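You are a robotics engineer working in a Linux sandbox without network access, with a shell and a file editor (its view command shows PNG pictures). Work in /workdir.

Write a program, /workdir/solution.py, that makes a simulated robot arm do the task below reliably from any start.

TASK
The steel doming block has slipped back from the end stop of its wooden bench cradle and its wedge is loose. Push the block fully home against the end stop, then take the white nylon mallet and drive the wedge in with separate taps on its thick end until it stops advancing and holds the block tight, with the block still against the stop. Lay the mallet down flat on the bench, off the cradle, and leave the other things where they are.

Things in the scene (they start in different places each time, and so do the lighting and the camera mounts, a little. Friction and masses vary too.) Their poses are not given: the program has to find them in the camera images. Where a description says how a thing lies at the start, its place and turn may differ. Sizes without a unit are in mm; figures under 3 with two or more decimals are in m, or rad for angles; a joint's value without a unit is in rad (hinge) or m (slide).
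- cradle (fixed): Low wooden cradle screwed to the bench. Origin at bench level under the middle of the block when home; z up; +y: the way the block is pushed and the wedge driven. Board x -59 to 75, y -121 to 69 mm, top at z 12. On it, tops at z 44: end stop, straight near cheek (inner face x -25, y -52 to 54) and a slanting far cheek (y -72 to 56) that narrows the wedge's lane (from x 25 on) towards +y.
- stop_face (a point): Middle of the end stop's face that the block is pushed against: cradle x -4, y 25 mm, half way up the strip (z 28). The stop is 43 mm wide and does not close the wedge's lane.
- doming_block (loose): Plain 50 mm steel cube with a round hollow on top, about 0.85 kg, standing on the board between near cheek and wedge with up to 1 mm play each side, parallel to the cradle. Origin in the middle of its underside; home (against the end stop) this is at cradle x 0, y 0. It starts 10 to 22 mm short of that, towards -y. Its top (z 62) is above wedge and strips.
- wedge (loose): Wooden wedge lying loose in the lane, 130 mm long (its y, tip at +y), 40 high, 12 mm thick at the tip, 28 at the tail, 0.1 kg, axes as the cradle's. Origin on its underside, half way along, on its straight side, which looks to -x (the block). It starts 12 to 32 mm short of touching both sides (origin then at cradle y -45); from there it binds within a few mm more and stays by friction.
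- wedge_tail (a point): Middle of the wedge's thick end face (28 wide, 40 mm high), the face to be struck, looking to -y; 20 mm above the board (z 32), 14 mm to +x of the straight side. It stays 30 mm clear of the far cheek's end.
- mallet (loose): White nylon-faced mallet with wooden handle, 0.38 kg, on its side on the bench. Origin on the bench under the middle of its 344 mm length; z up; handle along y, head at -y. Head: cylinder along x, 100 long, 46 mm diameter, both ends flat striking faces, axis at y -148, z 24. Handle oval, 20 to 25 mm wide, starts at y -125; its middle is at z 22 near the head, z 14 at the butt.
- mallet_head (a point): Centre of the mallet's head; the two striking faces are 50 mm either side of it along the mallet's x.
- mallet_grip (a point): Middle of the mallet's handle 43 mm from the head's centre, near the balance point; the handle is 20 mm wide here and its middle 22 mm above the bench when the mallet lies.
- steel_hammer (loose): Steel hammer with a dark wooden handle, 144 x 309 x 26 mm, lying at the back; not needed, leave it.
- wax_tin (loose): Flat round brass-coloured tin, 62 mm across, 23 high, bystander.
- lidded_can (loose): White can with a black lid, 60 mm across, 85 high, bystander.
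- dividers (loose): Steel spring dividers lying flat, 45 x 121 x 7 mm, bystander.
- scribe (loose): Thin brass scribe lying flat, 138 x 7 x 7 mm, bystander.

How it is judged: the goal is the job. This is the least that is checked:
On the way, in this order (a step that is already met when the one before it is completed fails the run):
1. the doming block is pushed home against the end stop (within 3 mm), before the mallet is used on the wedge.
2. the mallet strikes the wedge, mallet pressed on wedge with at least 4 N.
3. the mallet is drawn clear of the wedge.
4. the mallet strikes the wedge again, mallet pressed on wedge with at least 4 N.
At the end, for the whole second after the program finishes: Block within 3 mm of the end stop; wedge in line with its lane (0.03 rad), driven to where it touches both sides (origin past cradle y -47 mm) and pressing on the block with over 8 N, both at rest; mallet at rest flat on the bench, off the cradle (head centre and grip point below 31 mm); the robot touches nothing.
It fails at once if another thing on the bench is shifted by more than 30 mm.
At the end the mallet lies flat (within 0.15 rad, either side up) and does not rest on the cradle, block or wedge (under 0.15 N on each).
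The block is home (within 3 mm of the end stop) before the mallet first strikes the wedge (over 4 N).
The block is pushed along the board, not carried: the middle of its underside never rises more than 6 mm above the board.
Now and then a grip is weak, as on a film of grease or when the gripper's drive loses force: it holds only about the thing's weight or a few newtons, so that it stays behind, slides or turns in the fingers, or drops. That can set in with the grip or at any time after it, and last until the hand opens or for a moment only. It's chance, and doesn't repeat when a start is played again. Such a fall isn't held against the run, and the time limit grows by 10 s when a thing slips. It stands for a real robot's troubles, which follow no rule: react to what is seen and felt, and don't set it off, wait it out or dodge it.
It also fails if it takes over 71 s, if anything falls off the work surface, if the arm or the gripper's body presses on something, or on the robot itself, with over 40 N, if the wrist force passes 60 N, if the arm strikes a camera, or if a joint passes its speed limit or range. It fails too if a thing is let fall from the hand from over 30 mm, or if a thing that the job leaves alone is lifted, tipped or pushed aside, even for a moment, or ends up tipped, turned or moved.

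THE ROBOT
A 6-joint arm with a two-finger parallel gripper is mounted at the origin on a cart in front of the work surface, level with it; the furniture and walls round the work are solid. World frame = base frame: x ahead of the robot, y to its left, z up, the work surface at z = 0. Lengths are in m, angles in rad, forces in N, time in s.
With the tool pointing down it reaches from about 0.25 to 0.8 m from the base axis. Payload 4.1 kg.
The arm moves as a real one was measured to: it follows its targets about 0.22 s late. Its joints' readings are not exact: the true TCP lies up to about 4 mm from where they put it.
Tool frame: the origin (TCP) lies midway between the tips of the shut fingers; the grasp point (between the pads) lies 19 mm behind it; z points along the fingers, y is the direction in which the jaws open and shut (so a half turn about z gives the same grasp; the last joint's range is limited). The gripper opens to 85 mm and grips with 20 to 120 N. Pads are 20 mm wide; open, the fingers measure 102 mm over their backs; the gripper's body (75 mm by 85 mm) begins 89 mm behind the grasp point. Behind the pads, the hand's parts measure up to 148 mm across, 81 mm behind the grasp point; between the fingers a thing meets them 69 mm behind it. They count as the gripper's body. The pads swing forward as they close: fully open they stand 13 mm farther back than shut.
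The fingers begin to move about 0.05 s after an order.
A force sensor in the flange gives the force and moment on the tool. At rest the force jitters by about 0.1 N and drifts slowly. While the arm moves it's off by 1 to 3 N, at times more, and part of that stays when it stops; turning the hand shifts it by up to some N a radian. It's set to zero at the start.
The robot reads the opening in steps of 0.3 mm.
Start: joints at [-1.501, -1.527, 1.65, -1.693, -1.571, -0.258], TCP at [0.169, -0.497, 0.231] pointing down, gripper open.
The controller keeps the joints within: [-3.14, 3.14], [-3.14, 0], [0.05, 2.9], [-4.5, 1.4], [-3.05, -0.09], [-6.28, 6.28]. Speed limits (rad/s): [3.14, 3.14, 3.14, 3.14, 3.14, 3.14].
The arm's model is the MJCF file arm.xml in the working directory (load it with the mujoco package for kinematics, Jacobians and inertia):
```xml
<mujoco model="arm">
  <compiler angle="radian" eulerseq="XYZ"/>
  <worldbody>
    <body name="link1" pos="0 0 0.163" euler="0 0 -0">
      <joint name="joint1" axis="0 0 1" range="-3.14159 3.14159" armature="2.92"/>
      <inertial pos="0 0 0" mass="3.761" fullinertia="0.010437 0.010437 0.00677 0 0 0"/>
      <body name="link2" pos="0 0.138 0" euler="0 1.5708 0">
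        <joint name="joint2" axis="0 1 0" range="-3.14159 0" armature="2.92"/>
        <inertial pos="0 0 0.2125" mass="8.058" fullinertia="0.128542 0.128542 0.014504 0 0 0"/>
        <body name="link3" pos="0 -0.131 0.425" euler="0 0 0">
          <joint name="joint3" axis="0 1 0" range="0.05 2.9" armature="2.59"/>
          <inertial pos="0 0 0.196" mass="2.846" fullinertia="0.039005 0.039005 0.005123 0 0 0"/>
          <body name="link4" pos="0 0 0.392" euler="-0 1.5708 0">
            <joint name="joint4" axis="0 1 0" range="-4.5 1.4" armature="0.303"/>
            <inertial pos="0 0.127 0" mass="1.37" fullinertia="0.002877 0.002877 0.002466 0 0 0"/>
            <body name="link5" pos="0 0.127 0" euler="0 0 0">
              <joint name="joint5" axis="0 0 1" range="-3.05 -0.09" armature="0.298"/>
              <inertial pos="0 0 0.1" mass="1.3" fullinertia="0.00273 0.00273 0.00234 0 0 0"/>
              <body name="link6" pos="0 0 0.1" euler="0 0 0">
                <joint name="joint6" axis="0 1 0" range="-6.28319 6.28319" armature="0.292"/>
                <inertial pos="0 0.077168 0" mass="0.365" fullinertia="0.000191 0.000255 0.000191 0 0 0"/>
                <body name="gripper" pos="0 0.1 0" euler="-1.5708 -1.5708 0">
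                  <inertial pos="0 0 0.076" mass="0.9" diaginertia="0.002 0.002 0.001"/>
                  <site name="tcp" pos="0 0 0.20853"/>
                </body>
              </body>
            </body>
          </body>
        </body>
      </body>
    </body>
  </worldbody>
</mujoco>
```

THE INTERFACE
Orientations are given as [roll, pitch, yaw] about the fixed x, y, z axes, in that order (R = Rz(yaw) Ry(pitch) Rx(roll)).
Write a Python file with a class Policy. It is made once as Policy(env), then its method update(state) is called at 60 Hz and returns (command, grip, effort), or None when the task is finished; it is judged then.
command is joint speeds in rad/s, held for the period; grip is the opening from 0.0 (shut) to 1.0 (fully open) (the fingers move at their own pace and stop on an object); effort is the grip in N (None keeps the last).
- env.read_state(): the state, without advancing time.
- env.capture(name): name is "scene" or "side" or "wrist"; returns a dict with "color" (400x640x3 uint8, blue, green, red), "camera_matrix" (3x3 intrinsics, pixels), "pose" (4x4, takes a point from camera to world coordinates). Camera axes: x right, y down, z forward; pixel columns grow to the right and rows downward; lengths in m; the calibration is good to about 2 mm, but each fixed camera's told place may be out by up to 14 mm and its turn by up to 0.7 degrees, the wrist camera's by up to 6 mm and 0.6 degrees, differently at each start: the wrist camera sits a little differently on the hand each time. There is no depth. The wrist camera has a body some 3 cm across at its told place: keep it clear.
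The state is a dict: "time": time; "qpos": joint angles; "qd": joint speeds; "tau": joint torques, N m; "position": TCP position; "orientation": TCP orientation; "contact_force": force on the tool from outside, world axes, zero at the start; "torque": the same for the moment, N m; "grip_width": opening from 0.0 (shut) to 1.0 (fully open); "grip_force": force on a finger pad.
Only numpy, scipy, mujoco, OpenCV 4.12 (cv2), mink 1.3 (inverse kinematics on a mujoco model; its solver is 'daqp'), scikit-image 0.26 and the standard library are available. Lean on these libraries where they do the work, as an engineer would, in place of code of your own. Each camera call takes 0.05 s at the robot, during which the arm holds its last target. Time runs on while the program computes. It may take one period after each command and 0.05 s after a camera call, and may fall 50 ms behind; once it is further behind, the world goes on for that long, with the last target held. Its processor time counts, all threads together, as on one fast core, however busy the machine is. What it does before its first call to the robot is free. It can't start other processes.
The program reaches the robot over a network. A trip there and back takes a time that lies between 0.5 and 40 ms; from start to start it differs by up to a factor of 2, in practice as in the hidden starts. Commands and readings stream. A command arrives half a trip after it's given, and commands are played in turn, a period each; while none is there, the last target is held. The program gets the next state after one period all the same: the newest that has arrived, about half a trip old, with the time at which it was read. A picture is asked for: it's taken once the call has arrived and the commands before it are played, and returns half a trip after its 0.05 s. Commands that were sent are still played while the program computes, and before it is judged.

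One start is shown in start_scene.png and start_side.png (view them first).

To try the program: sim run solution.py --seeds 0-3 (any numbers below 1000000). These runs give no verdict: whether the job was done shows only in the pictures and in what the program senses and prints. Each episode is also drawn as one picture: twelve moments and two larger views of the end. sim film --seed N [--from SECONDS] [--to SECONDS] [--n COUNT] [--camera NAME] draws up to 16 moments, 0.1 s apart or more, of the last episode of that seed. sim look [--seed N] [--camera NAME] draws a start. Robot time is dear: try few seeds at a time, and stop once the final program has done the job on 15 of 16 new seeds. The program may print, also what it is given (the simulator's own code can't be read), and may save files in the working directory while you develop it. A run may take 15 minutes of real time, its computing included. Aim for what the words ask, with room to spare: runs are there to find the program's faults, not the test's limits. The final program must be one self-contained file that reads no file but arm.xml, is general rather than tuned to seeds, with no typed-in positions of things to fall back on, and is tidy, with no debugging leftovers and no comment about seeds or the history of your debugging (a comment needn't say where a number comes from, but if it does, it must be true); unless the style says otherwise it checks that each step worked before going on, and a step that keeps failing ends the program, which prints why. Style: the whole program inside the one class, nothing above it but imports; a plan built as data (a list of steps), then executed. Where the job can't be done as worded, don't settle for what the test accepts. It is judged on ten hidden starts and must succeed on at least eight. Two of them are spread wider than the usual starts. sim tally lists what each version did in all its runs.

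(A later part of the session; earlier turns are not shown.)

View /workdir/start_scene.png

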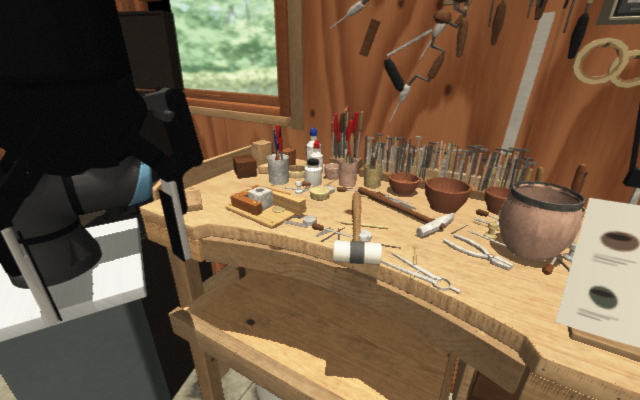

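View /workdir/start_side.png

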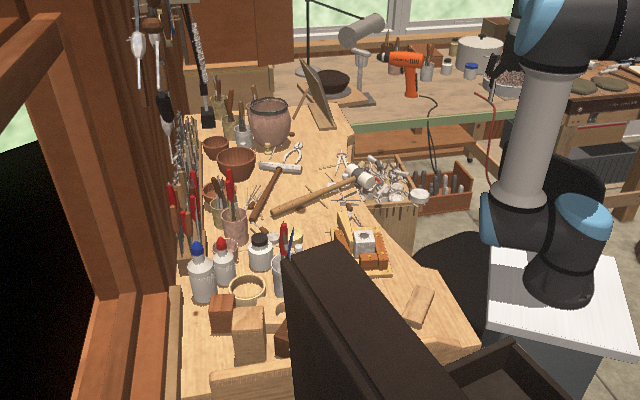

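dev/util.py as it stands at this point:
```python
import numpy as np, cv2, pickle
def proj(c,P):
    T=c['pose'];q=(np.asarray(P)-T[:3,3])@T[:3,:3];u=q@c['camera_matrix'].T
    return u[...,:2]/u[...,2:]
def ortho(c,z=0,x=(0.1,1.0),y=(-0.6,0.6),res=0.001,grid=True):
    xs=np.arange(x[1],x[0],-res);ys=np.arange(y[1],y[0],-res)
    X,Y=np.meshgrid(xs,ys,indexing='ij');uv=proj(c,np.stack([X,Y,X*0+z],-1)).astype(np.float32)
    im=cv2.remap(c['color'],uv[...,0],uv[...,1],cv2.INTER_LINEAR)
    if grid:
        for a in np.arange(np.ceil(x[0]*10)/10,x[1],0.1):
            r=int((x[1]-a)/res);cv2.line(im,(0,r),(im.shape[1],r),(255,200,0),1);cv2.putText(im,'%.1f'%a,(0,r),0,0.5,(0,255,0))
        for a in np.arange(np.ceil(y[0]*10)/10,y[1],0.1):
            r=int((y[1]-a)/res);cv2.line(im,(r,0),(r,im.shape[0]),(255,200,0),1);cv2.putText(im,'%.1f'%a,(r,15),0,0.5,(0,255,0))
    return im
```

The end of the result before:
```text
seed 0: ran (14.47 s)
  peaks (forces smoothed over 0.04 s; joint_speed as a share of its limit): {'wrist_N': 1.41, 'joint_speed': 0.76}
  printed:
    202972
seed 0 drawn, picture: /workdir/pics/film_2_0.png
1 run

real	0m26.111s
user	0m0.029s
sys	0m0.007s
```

```bash
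cd /workdir; python -c "
import sys;sys.path.insert(0,'dev')
from util import *
np.set_printoptions(precision=4,suppress=True,linewidth=150)
sh,log=pickle.load(open('data/p1_202972.pkl','rb'))
ims=[cv2.resize(c['color'],None,fx=1.5,fy=1.5,interpolation=cv2.INTER_CUBIC) for c in sh[3:]]
cv2.imwrite('pics/o.png',np.vstack([np.hstack(ims[i:i+2]) for i in range(0,6,2)]))
from scipy.spatial.transform import Rotation as R
for c in sh[2:]:
  T=np.eye(4);T[:3,:3]=R.from_euler('xyz',c['state']['orientation']).as_matrix();T[:3,3]=c['state']['position'];M=np.linalg.inv(T)@c['pose'];print(M[:3,3],R.from_matrix(M[:3,:3]).as_euler('xyz'),c['state']['grip_width'])
for st,q,p in log[::10][:45]: print('%.2f'%st['time'],st['position'],p[:3],st['contact_force'],np.abs(st['qpos']-q).max().round(4),round(st['grip_width'],3),round(st['grip_force'],1))
"
```

View /workdir/pics/o.png

View /workdir/pics/film_2_0.png

```text
[ 0.073   0.0011 -0.1886] [-0.2493 -0.0002  1.5713] 1.000327868852459
[ 0.073   0.0011 -0.1886] [-0.2493 -0.0002  1.5713] 1.000327868852459
[ 0.073   0.0011 -0.1886] [-0.2493 -0.0002  1.5713] 1.000327868852459
[ 0.073   0.0011 -0.1886] [-0.2492 -0.0002  1.5713] 0.0
[ 0.073   0.0011 -0.1886] [-0.2493 -0.0002  1.5715] 0.0
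[ 0.073   0.0011 -0.1886] [-0.2493 -0.0002  1.5713] 0.5001639344262295
[ 0.073   0.0011 -0.1886] [-0.2493 -0.0002  1.5712] 0.5001639344262295
0.00 [ 0.169  -0.497   0.2312] [ 0.169  -0.497   0.2312] [0. 0. 0.] 0.0 1.0 0.0
0.33 [ 0.1691 -0.497   0.2312] [ 0.171  -0.4956  0.2315] [-0.1494 -0.1424  0.1103] 0.0036 1.0 0.0
0.49 [ 0.1712 -0.4955  0.2315] [ 0.1825 -0.4872  0.2336] [-0.8297 -0.2821 -0.5702] 0.0225 1.0 0.0
0.66 [ 0.1811 -0.4884  0.2332] [ 0.2085 -0.4684  0.2383] [-1.6729 -0.2779 -0.0911] 0.0558 1.0 0.0
0.82 [ 0.2037 -0.4724  0.2373] [ 0.249  -0.4389  0.2456] [-2.6059 -0.7979 -0.2632] 0.0964 1.0 0.0
0.99 [ 0.2404 -0.4466  0.244 ] [ 0.3011 -0.401   0.255 ] [-2.5015  0.0766 -1.3529] 0.1353 1.0 0.0
1.16 [ 0.289  -0.4124  0.2527] [ 0.3595 -0.3585  0.2656] [-3.5692 -0.3877 -0.5506] 0.1619 1.0 0.0
1.32 [ 0.3448 -0.3726  0.2627] [ 0.4179 -0.316   0.2761] [-5.8239 -0.6754 -1.165 ] 0.1672 1.0 0.0
1.49 [ 0.402  -0.3312  0.273 ] [ 0.47   -0.2781  0.2856] [-5.2745 -0.466  -1.1549] 0.1495 1.0 0.0
1.66 [ 0.4545 -0.2925  0.2826] [ 0.5106 -0.2487  0.2929] [-6.5346 -1.3343 -1.2933] 0.116 1.0 0.0
1.82 [ 0.4971 -0.2605  0.2904] [ 0.5365 -0.2298  0.2976] [-6.9469 -2.3218 -1.3476] 0.0768 1.0 0.0
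1.99 [ 0.5266 -0.2381  0.2958] [ 0.5481 -0.2214  0.2996] [-7.3208 -2.7277 -2.0568] 0.0402 1.0 0.0
2.16 [ 0.5424 -0.2259  0.2986] [ 0.55 -0.22  0.3 ] [-8.1228 -3.0607 -2.5141] 0.014 1.0 0.0
2.33 [ 0.5481 -0.2215  0.2996] [ 0.55 -0.22  0.3 ] [-8.5326 -3.5939 -1.944 ] 0.0035 1.0 0.0
2.49 [ 0.5496 -0.2203  0.2999] [ 0.55 -0.22  0.3 ] [-8.6585 -4.1377 -2.6815] 0.0008 1.0 0.0
2.66 [ 0.5499 -0.2201  0.3   ] [ 0.55 -0.22  0.3 ] [-8.2892 -3.9815 -2.314 ] 0.0002 1.0 0.0
2.88 [ 0.55 -0.22  0.3 ] [ 0.5499 -0.2195  0.3   ] [-8.3707 -4.131  -2.5713] 0.0008 1.0 0.0
3.04 [ 0.5496 -0.2187  0.3   ] [ 0.5457 -0.2028  0.3   ] [-7.7906 -4.3139 -2.1069] 0.0256 1.0 0.0
3.21 [ 0.5461 -0.2039  0.2999] [ 0.5332 -0.1528  0.3   ] [-7.9459 -6.0207 -2.1283] 0.074 1.0 0.0
3.38 [ 0.5364 -0.1617  0.3002] [ 0.5142 -0.0766  0.3   ] [-8.096  -5.8765 -2.304 ] 0.1366 1.0 0.0
3.54 [ 0.5211 -0.094   0.3006] [0.4939 0.0045 0.3   ] [-7.3619 -4.9355 -3.4788] 0.1911 1.0 0.0
3.71 [ 0.5029 -0.0175  0.3005] [0.4783 0.0669 0.3   ] [-7.9742 -4.5761 -1.8022] 0.1896 1.0 0.0
3.88 [0.4861 0.0462 0.3003] [0.4709 0.0963 0.3   ] [-7.6569 -2.3475 -1.8449] 0.1218 1.0 0.0
4.04 [0.4754 0.083  0.3002] [0.47 0.1  0.3 ] [-8.4402 -2.7911 -1.6281] 0.0427 1.0 0.0
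4.21 [0.4714 0.0958 0.3001] [0.47 0.1  0.3 ] [-7.6844 -3.5179 -2.038 ] 0.0108 1.0 0.0
4.38 [0.4703 0.099  0.3   ] [0.47 0.1  0.3 ] [-8.1115 -4.0688 -2.5463] 0.0025 1.0 0.0
4.54 [0.4701 0.0998 0.3   ] [0.47 0.1  0.3 ] [-8.0146 -4.2598 -2.3226] 0.0006 1.0 0.0
4.76 [0.47 0.1  0.3 ] [0.4699 0.1    0.2986] [-7.9693 -4.3204 -2.6485] 0.0016 0.929 0.0
4.92 [0.4699 0.1    0.2979] [0.4688 0.1    0.2805] [-8.0287 -3.6851 -1.5341] 0.0201 0.639 0.0
5.09 [0.4692 0.1    0.2827] [0.4662 0.1    0.2398] [-8.843  -3.6214 -1.2696] 0.0476 0.345 0.0
5.26 [0.4676 0.1    0.2487] [0.4632 0.1    0.1908] [-8.127  -4.7242  0.1272] 0.076 0.052 0.0
5.42 [0.4652 0.0999 0.2045] [0.4609 0.1    0.1539] [-8.6365 -3.942  -1.1241] 0.0767 0.0 0.0
5.59 [0.4625 0.0999 0.167 ] [0.46   0.1    0.1404] [-9.4203 -3.3286 -0.4808] 0.0434 0.0 0.0
5.76 [0.4608 0.1    0.1476] [0.46 0.1  0.14] [-8.3403 -3.6333 -0.4623] 0.0127 0.0 0.0
5.92 [0.4602 0.1    0.1418] [0.46 0.1  0.14] [-8.0215 -3.876   0.1372] 0.003 0.0 0.0
6.09 [0.46   0.1    0.1404] [0.46 0.1  0.14] [-8.2282 -3.454  -0.2648] 0.0007 0.0 0.0
6.26 [0.46   0.1    0.1401] [0.46 0.1  0.14] [-8.2925 -3.5077 -0.2458] 0.0002 0.0 0.0
6.47 [0.46 0.1  0.14] [0.46 0.1  0.14] [-8.3533 -3.1824  0.057 ] 0.0261 0.0 0.0
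6.64 [0.46 0.1  0.14] [0.46 0.1  0.14] [-8.5257 -3.7371  0.3211] 0.1427 0.0 0.0
6.81 [0.46 0.1  0.14] [0.46 0.1  0.14] [-9.2423 -5.1206 -0.1279] 0.3038 0.0 0.0
6.97 [0.46 0.1  0.14] [0.46 0.1  0.14] [-9.6175 -6.3155  0.6741] 0.4261 0.0 0.0
7.14 [0.46 0.1  0.14] [0.46 0.1  0.14] [-9.5839 -8.5708  1.2012] 0.452 0.0 0.0
7.31 [0.46 0.1  0.14] [0.46 0.1  0.14] [ -8.0583 -11.8578   0.0031] 0.3691 0.0 0.0
7.47 [0.46 0.1  0.14] [0.46 0.1  0.14] [ -6.6159 -12.9797   0.04  ] 0.2141 0.0 0.0
7.64 [0.46 0.1  0.14] [0.46 0.1  0.14] [ -5.7243 -13.7739  -0.1957] 0.0737 0.0 0.0
```

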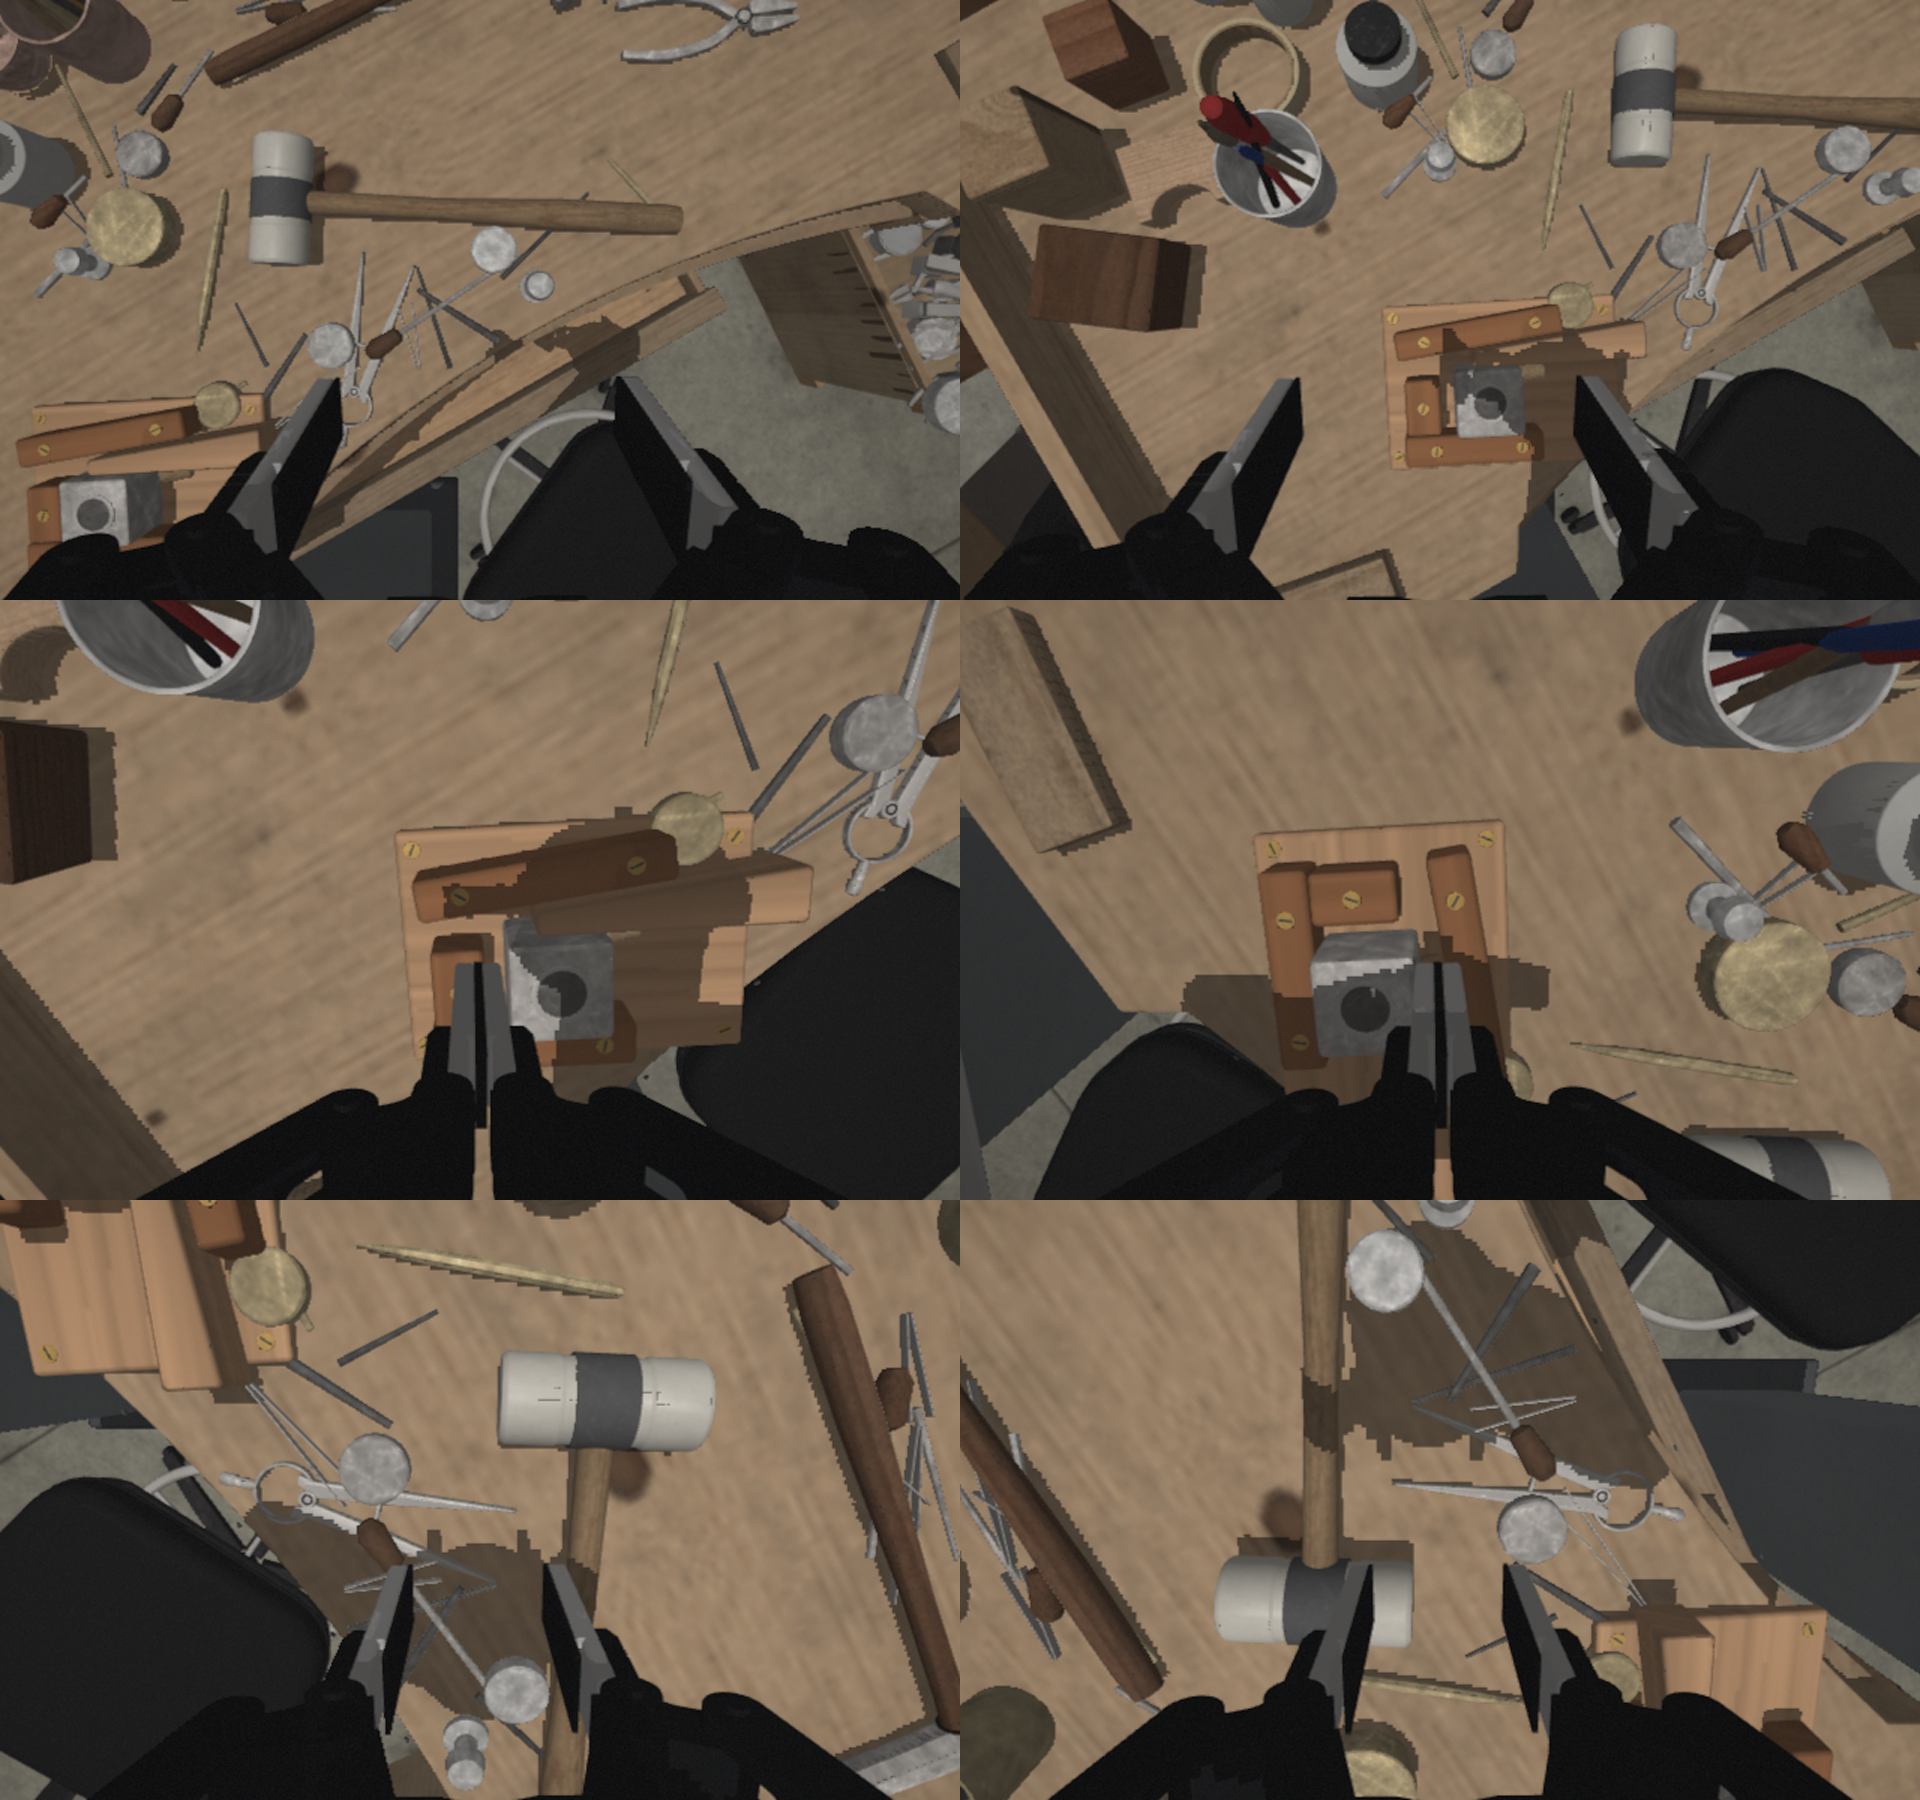

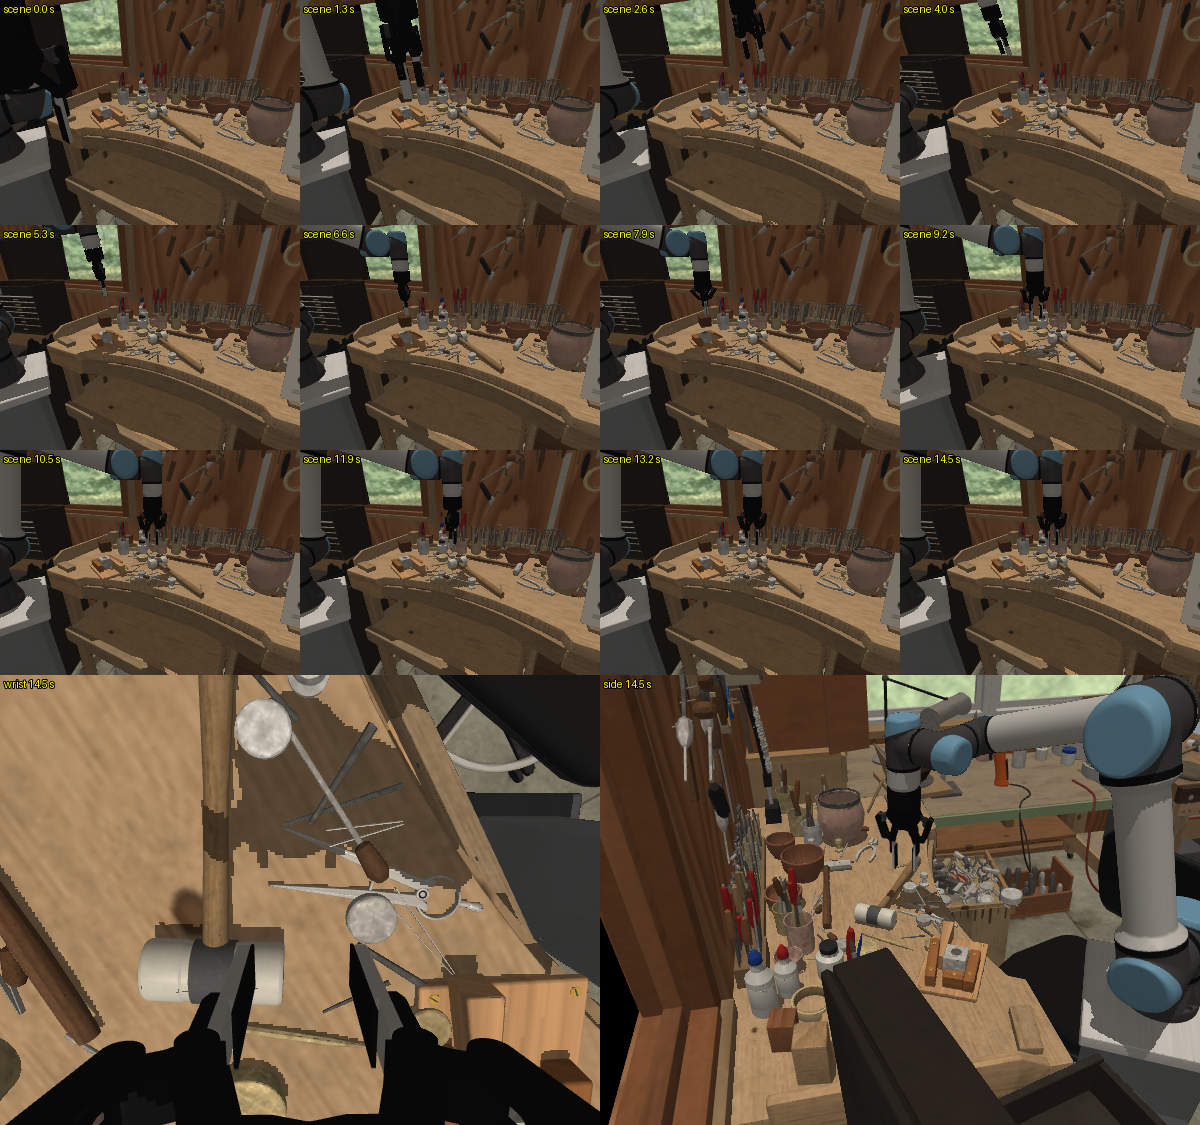

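```bash
cd /workdir; sed -i 's/for g,T,gr in .*/for g,T,gr in [([.52,-.22,.32,0,-.2],1.8,1),([.42,.1,.30,0,-.25],1.2,1),([.45,.07,.16,1.57,0],1.4,1)]:/' dev/probe1.py; for s in 14 5 20; do sim run dev/probe1.py --seeds $s | grep -A1 printed; done; python -c "
import sys,glob;sys.path.insert(0,'dev')
from util import *
rows=[]
for f in sorted(glob.glob('data/p1_*')):
  sh,log=pickle.load(open(f,'rb'));print(f)
  rows.append(np.hstack([c['color'] for c in sh[3:6]]))
im=np.vstack(rows);cv2.imwrite('pics/o.png',im)
L=np.log(cv2.GaussianBlur(im.astype(np.float32),(0,0),.7)+4)
a=L[...,2]-L[...,1];b=L[...,1]-L[...,0]
cv2.imwrite('pics/o2.png',np.clip(np.dstack([(b-a)*400+60,b*300,a*350]),0,255).astype(np.uint8))
"
```

View /workdir/pics/o.png

View /workdir/pics/o2.png

```text
  printed:
    206274
  printed:
    213692
  printed:
    190379
data/p1_190379.pkl
data/p1_202972.pkl
data/p1_206274.pkl
data/p1_213692.pkl
```

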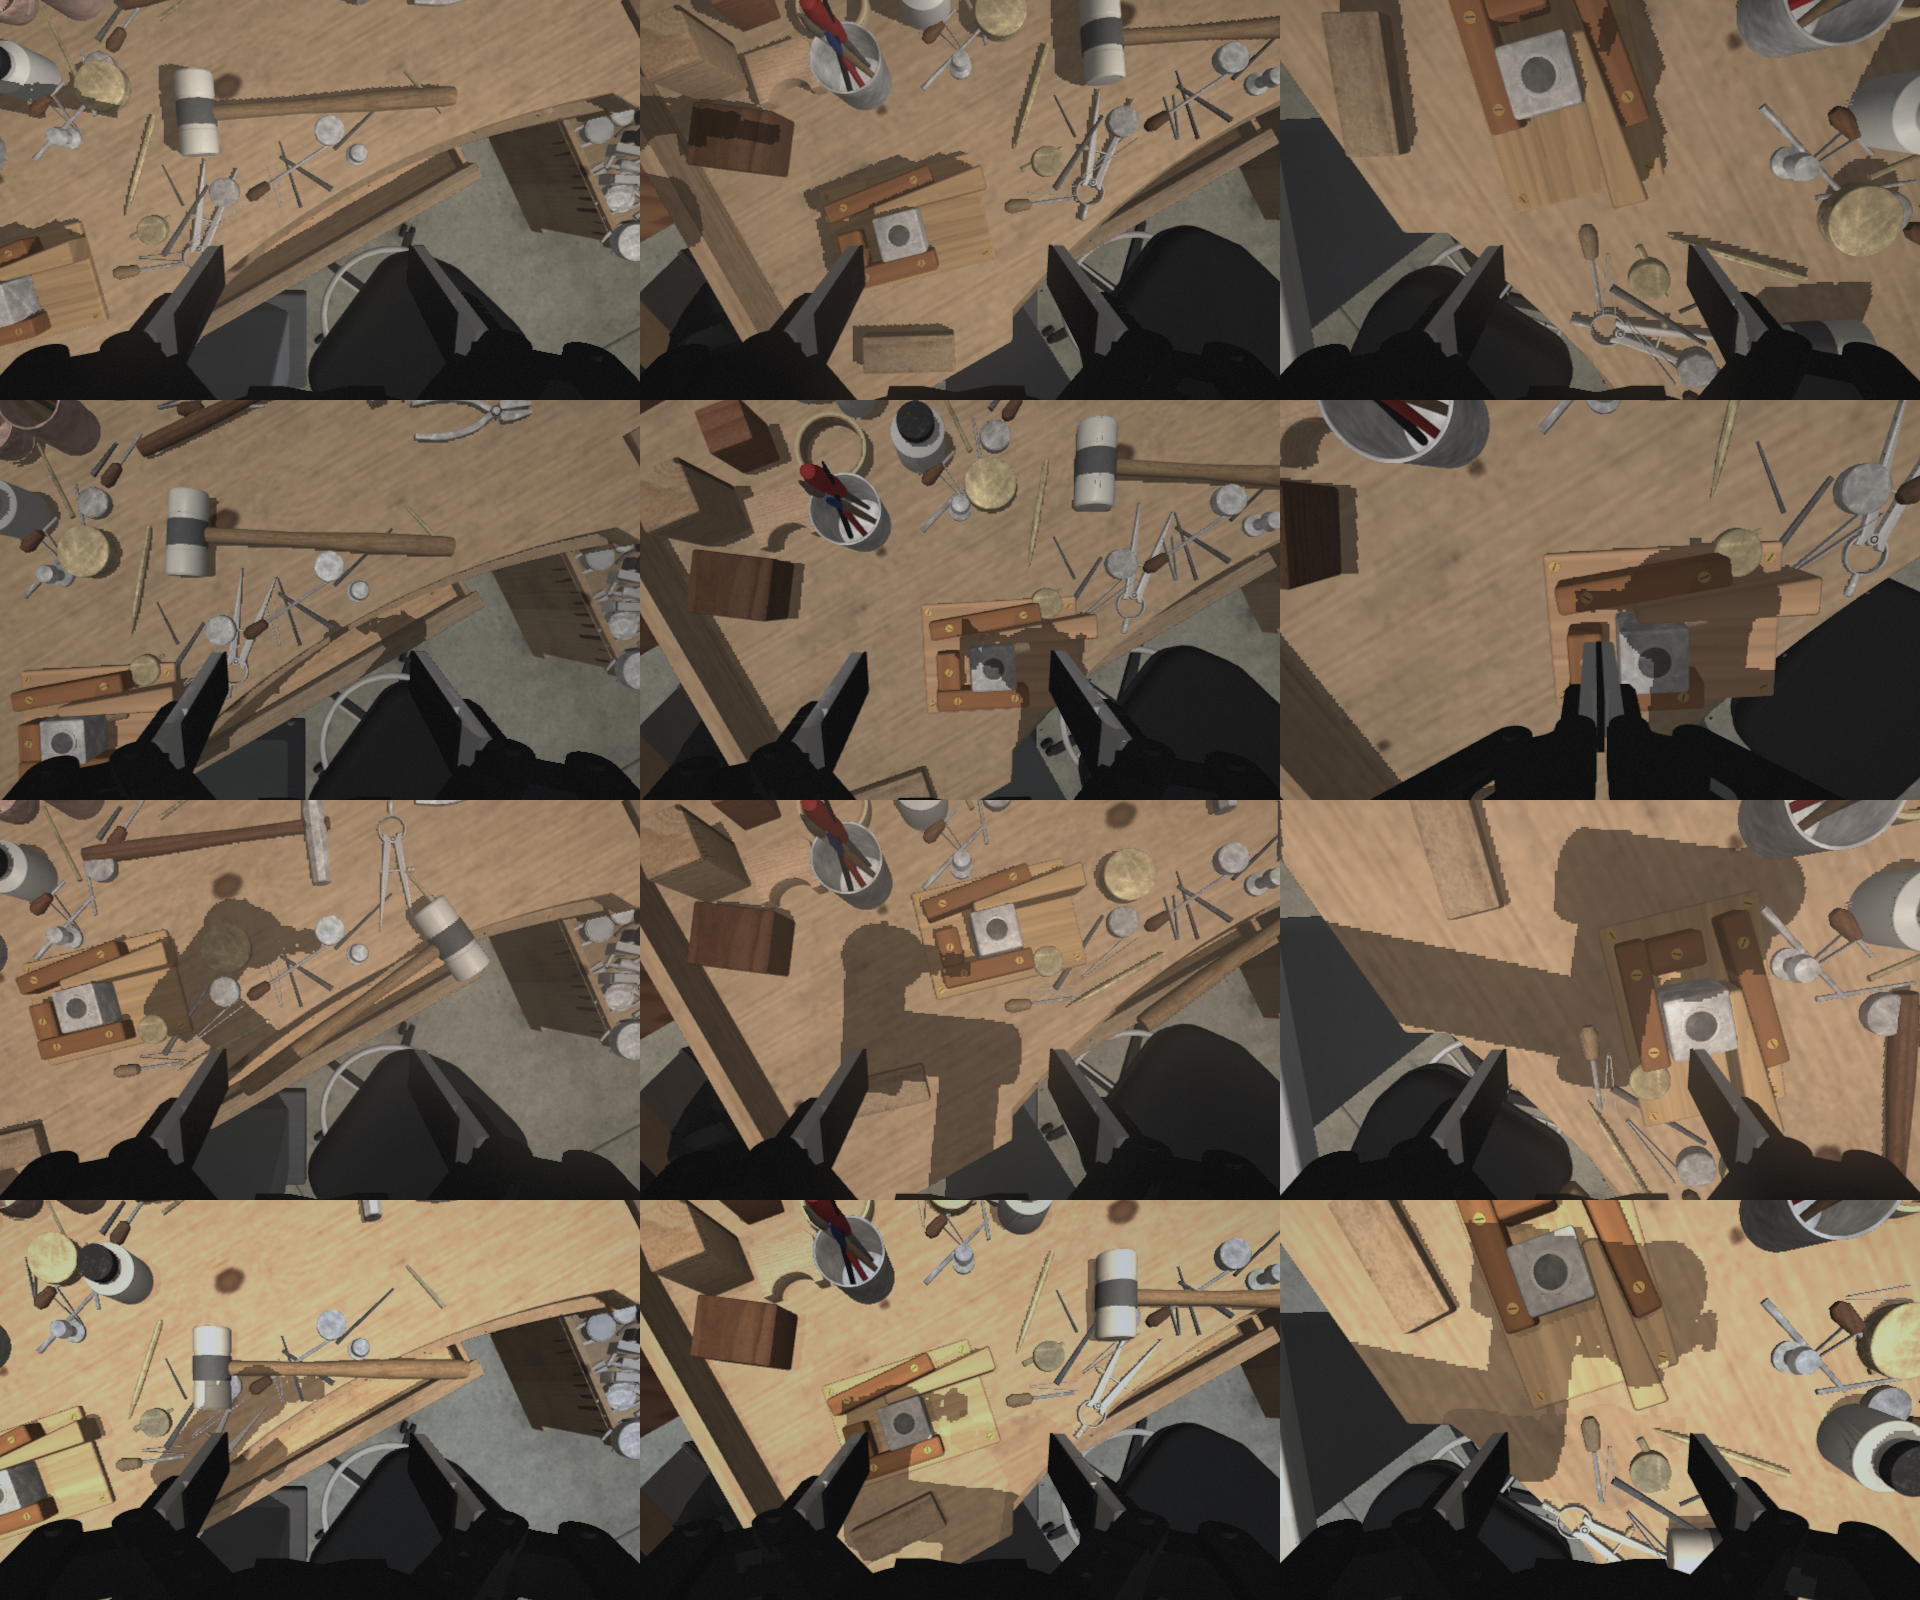

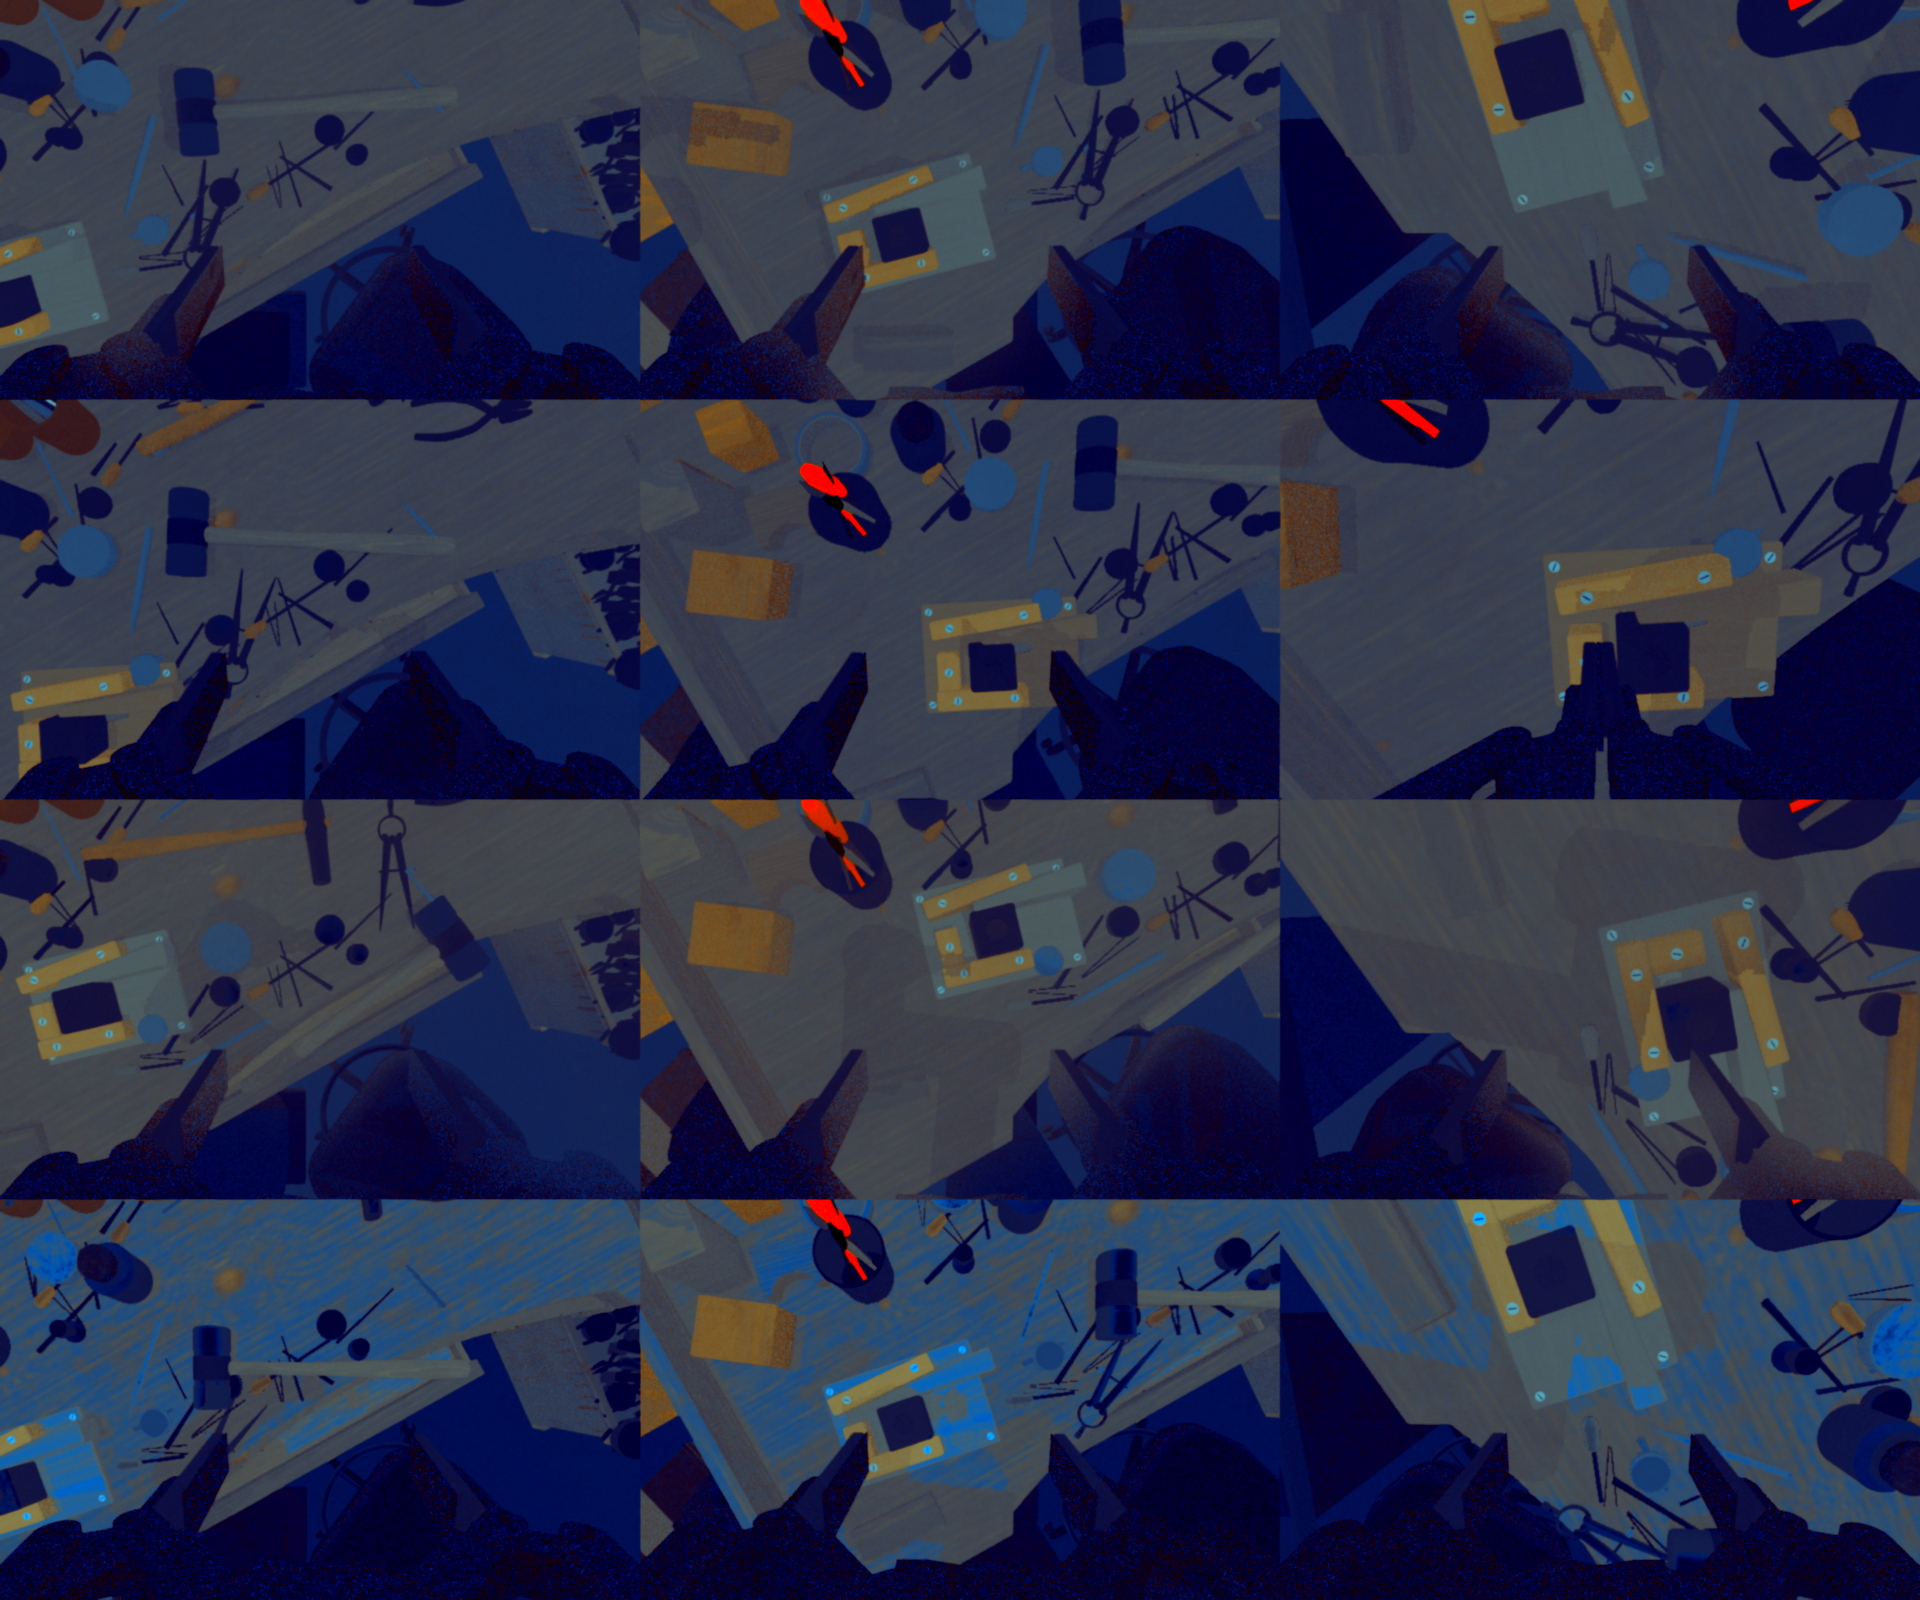

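```bash
cd /workdir; cat > dev/geo.py <<'E'
import sys,glob,time;sys.path.insert(0,'dev')
from util import *
from scipy.spatial.transform import Rotation as R
np.set_printoptions(precision=4,suppress=True,linewidth=150)
def frame(p):
    T=np.eye(4);T[:3,:3]=R.from_euler('xyz',p[3:]).as_matrix();T[:3,3]=p[:3];return T
def plan(c,im,T,z,lo,hi,res):
    P=c['camera_matrix']@(np.linalg.inv(c['pose'])@T)[:3]
    H=P@np.array([[res,0,lo[0]],[0,res,lo[1]],[0,0,z],[0,0,1]])
    n=np.round((np.array(hi)-lo)/res).astype(int)+1
    return cv2.warpPerspective(im,H,tuple(n),flags=cv2.INTER_CUBIC|cv2.WARP_INVERSE_MAP)
def feats(c):
    L=np.log(cv2.GaussianBlur(c['color'].astype(np.float32),(0,0),.7)+4)
    return L[...,2]-L[...,1],L[...,1]-L[...,0]
polys=[[(-47,-52),(-25,-52),(-25,25),(17,25),(17,54),(-47,54)],[(48,-72),(68,-70),(53,56),(33,54)]]
blk=[(-25,-38),(25,-38),(25,8),(-25,8)]
def coarse(c):
    a,b=feats(c);res=.003
    o=np.clip((a-np.median(a)-.1)/.08,0,1);g=np.clip((.3-a-b)/.1,0,1)
    O=plan(c,o,np.eye(4),.044,(.2,-.2),(.8,.45),res);G=plan(c,g,np.eye(4),.05,(.2,-.2),(.8,.45),res)
    best=(-9,)
    for yaw in np.arange(-1,1,.02):
        Rz=R.from_euler('z',yaw).as_matrix()[:2,:2]
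        def dr(ps):
            t=np.zeros((71,71),np.uint8);cv2.fillPoly(t,[np.int32((np.array(p)@Rz.T/3+35)*16) for p in ps],255,cv2.LINE_AA,4);return t.astype(np.float32)/255
        t=dr(polys);k=dr([blk])
        s=cv2.filter2D(O,-1,t/t.sum()-.5*(1-t)/(1-t).sum())+.3*cv2.filter2D(G,-1,k/k.sum())
        _,m,_,l=cv2.minMaxLoc(s)
        if m>best[0]:best=(m,.2+l[0]*res,-.2+l[1]*res,yaw)
    return best
if __name__=='__main__':
  rows=[]
  for f in sorted(glob.glob('data/p1_*')):
    sh,log=pickle.load(open(f,'rb'));c=sh[4]
    M=np.linalg.inv(frame(np.r_[c['state']['position'],c['state']['orientation']]))@c['pose'];print(M[:3,3],R.from_matrix(M[:3,:3]).as_euler('xyz'),c['camera_matrix'][[0,0,1],[0,2,2]])
    b=coarse(c);print(f,b)
    T=frame([b[1],b[2],0,0,0,b[3]]);r=[]
    for c in sh[4:6]:
        im=plan(c,c['color'],T,.044,(-.08,-.16),(.1,.09),.0004)
        for v in range(-160,101,20):
            cv2.line(im,(int((v+80)/.4),0),(int((v+80)/.4),999),(255,255,0) if v==0 else (120,120,0));cv2.line(im,(0,int((v+160)/.4)),(999,int((v+160)/.4)),(255,255,0) if v==0 else (120,120,0))
        r.append(im[::-1])
    rows.append(np.vstack(r))
  cv2.imwrite('pics/o.png',np.hstack(rows))
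E
python dev/geo.py
```

View /workdir/pics/o.png

```text
[ 0.073   0.0011 -0.1886] [-0.2493 -0.0002  1.5713] [398.0875 316.1452 202.2365]
data/p1_190379.pkl (0.8691592216491699, 0.404, 0.178, np.float64(0.2600000000000011))
[ 0.073   0.0011 -0.1886] [-0.2493 -0.0002  1.5713] [398.0875 316.1452 202.2365]
data/p1_202972.pkl (1.008453130722046, 0.42200000000000004, 0.07300000000000001, np.float64(0.040000000000000924))
[ 0.073   0.0011 -0.1886] [-0.2493 -0.0002  1.5713] [398.0875 316.1452 202.2365]
data/p1_206274.pkl (0.696817934513092, 0.521, 0.07, np.float64(0.2600000000000011))
[ 0.073   0.0011 -0.1886] [-0.2493 -0.0002  1.5713] [398.0875 316.1452 202.2365]
data/p1_213692.pkl (0.961371660232544, 0.41600000000000004, 0.172, np.float64(0.3400000000000012))
```

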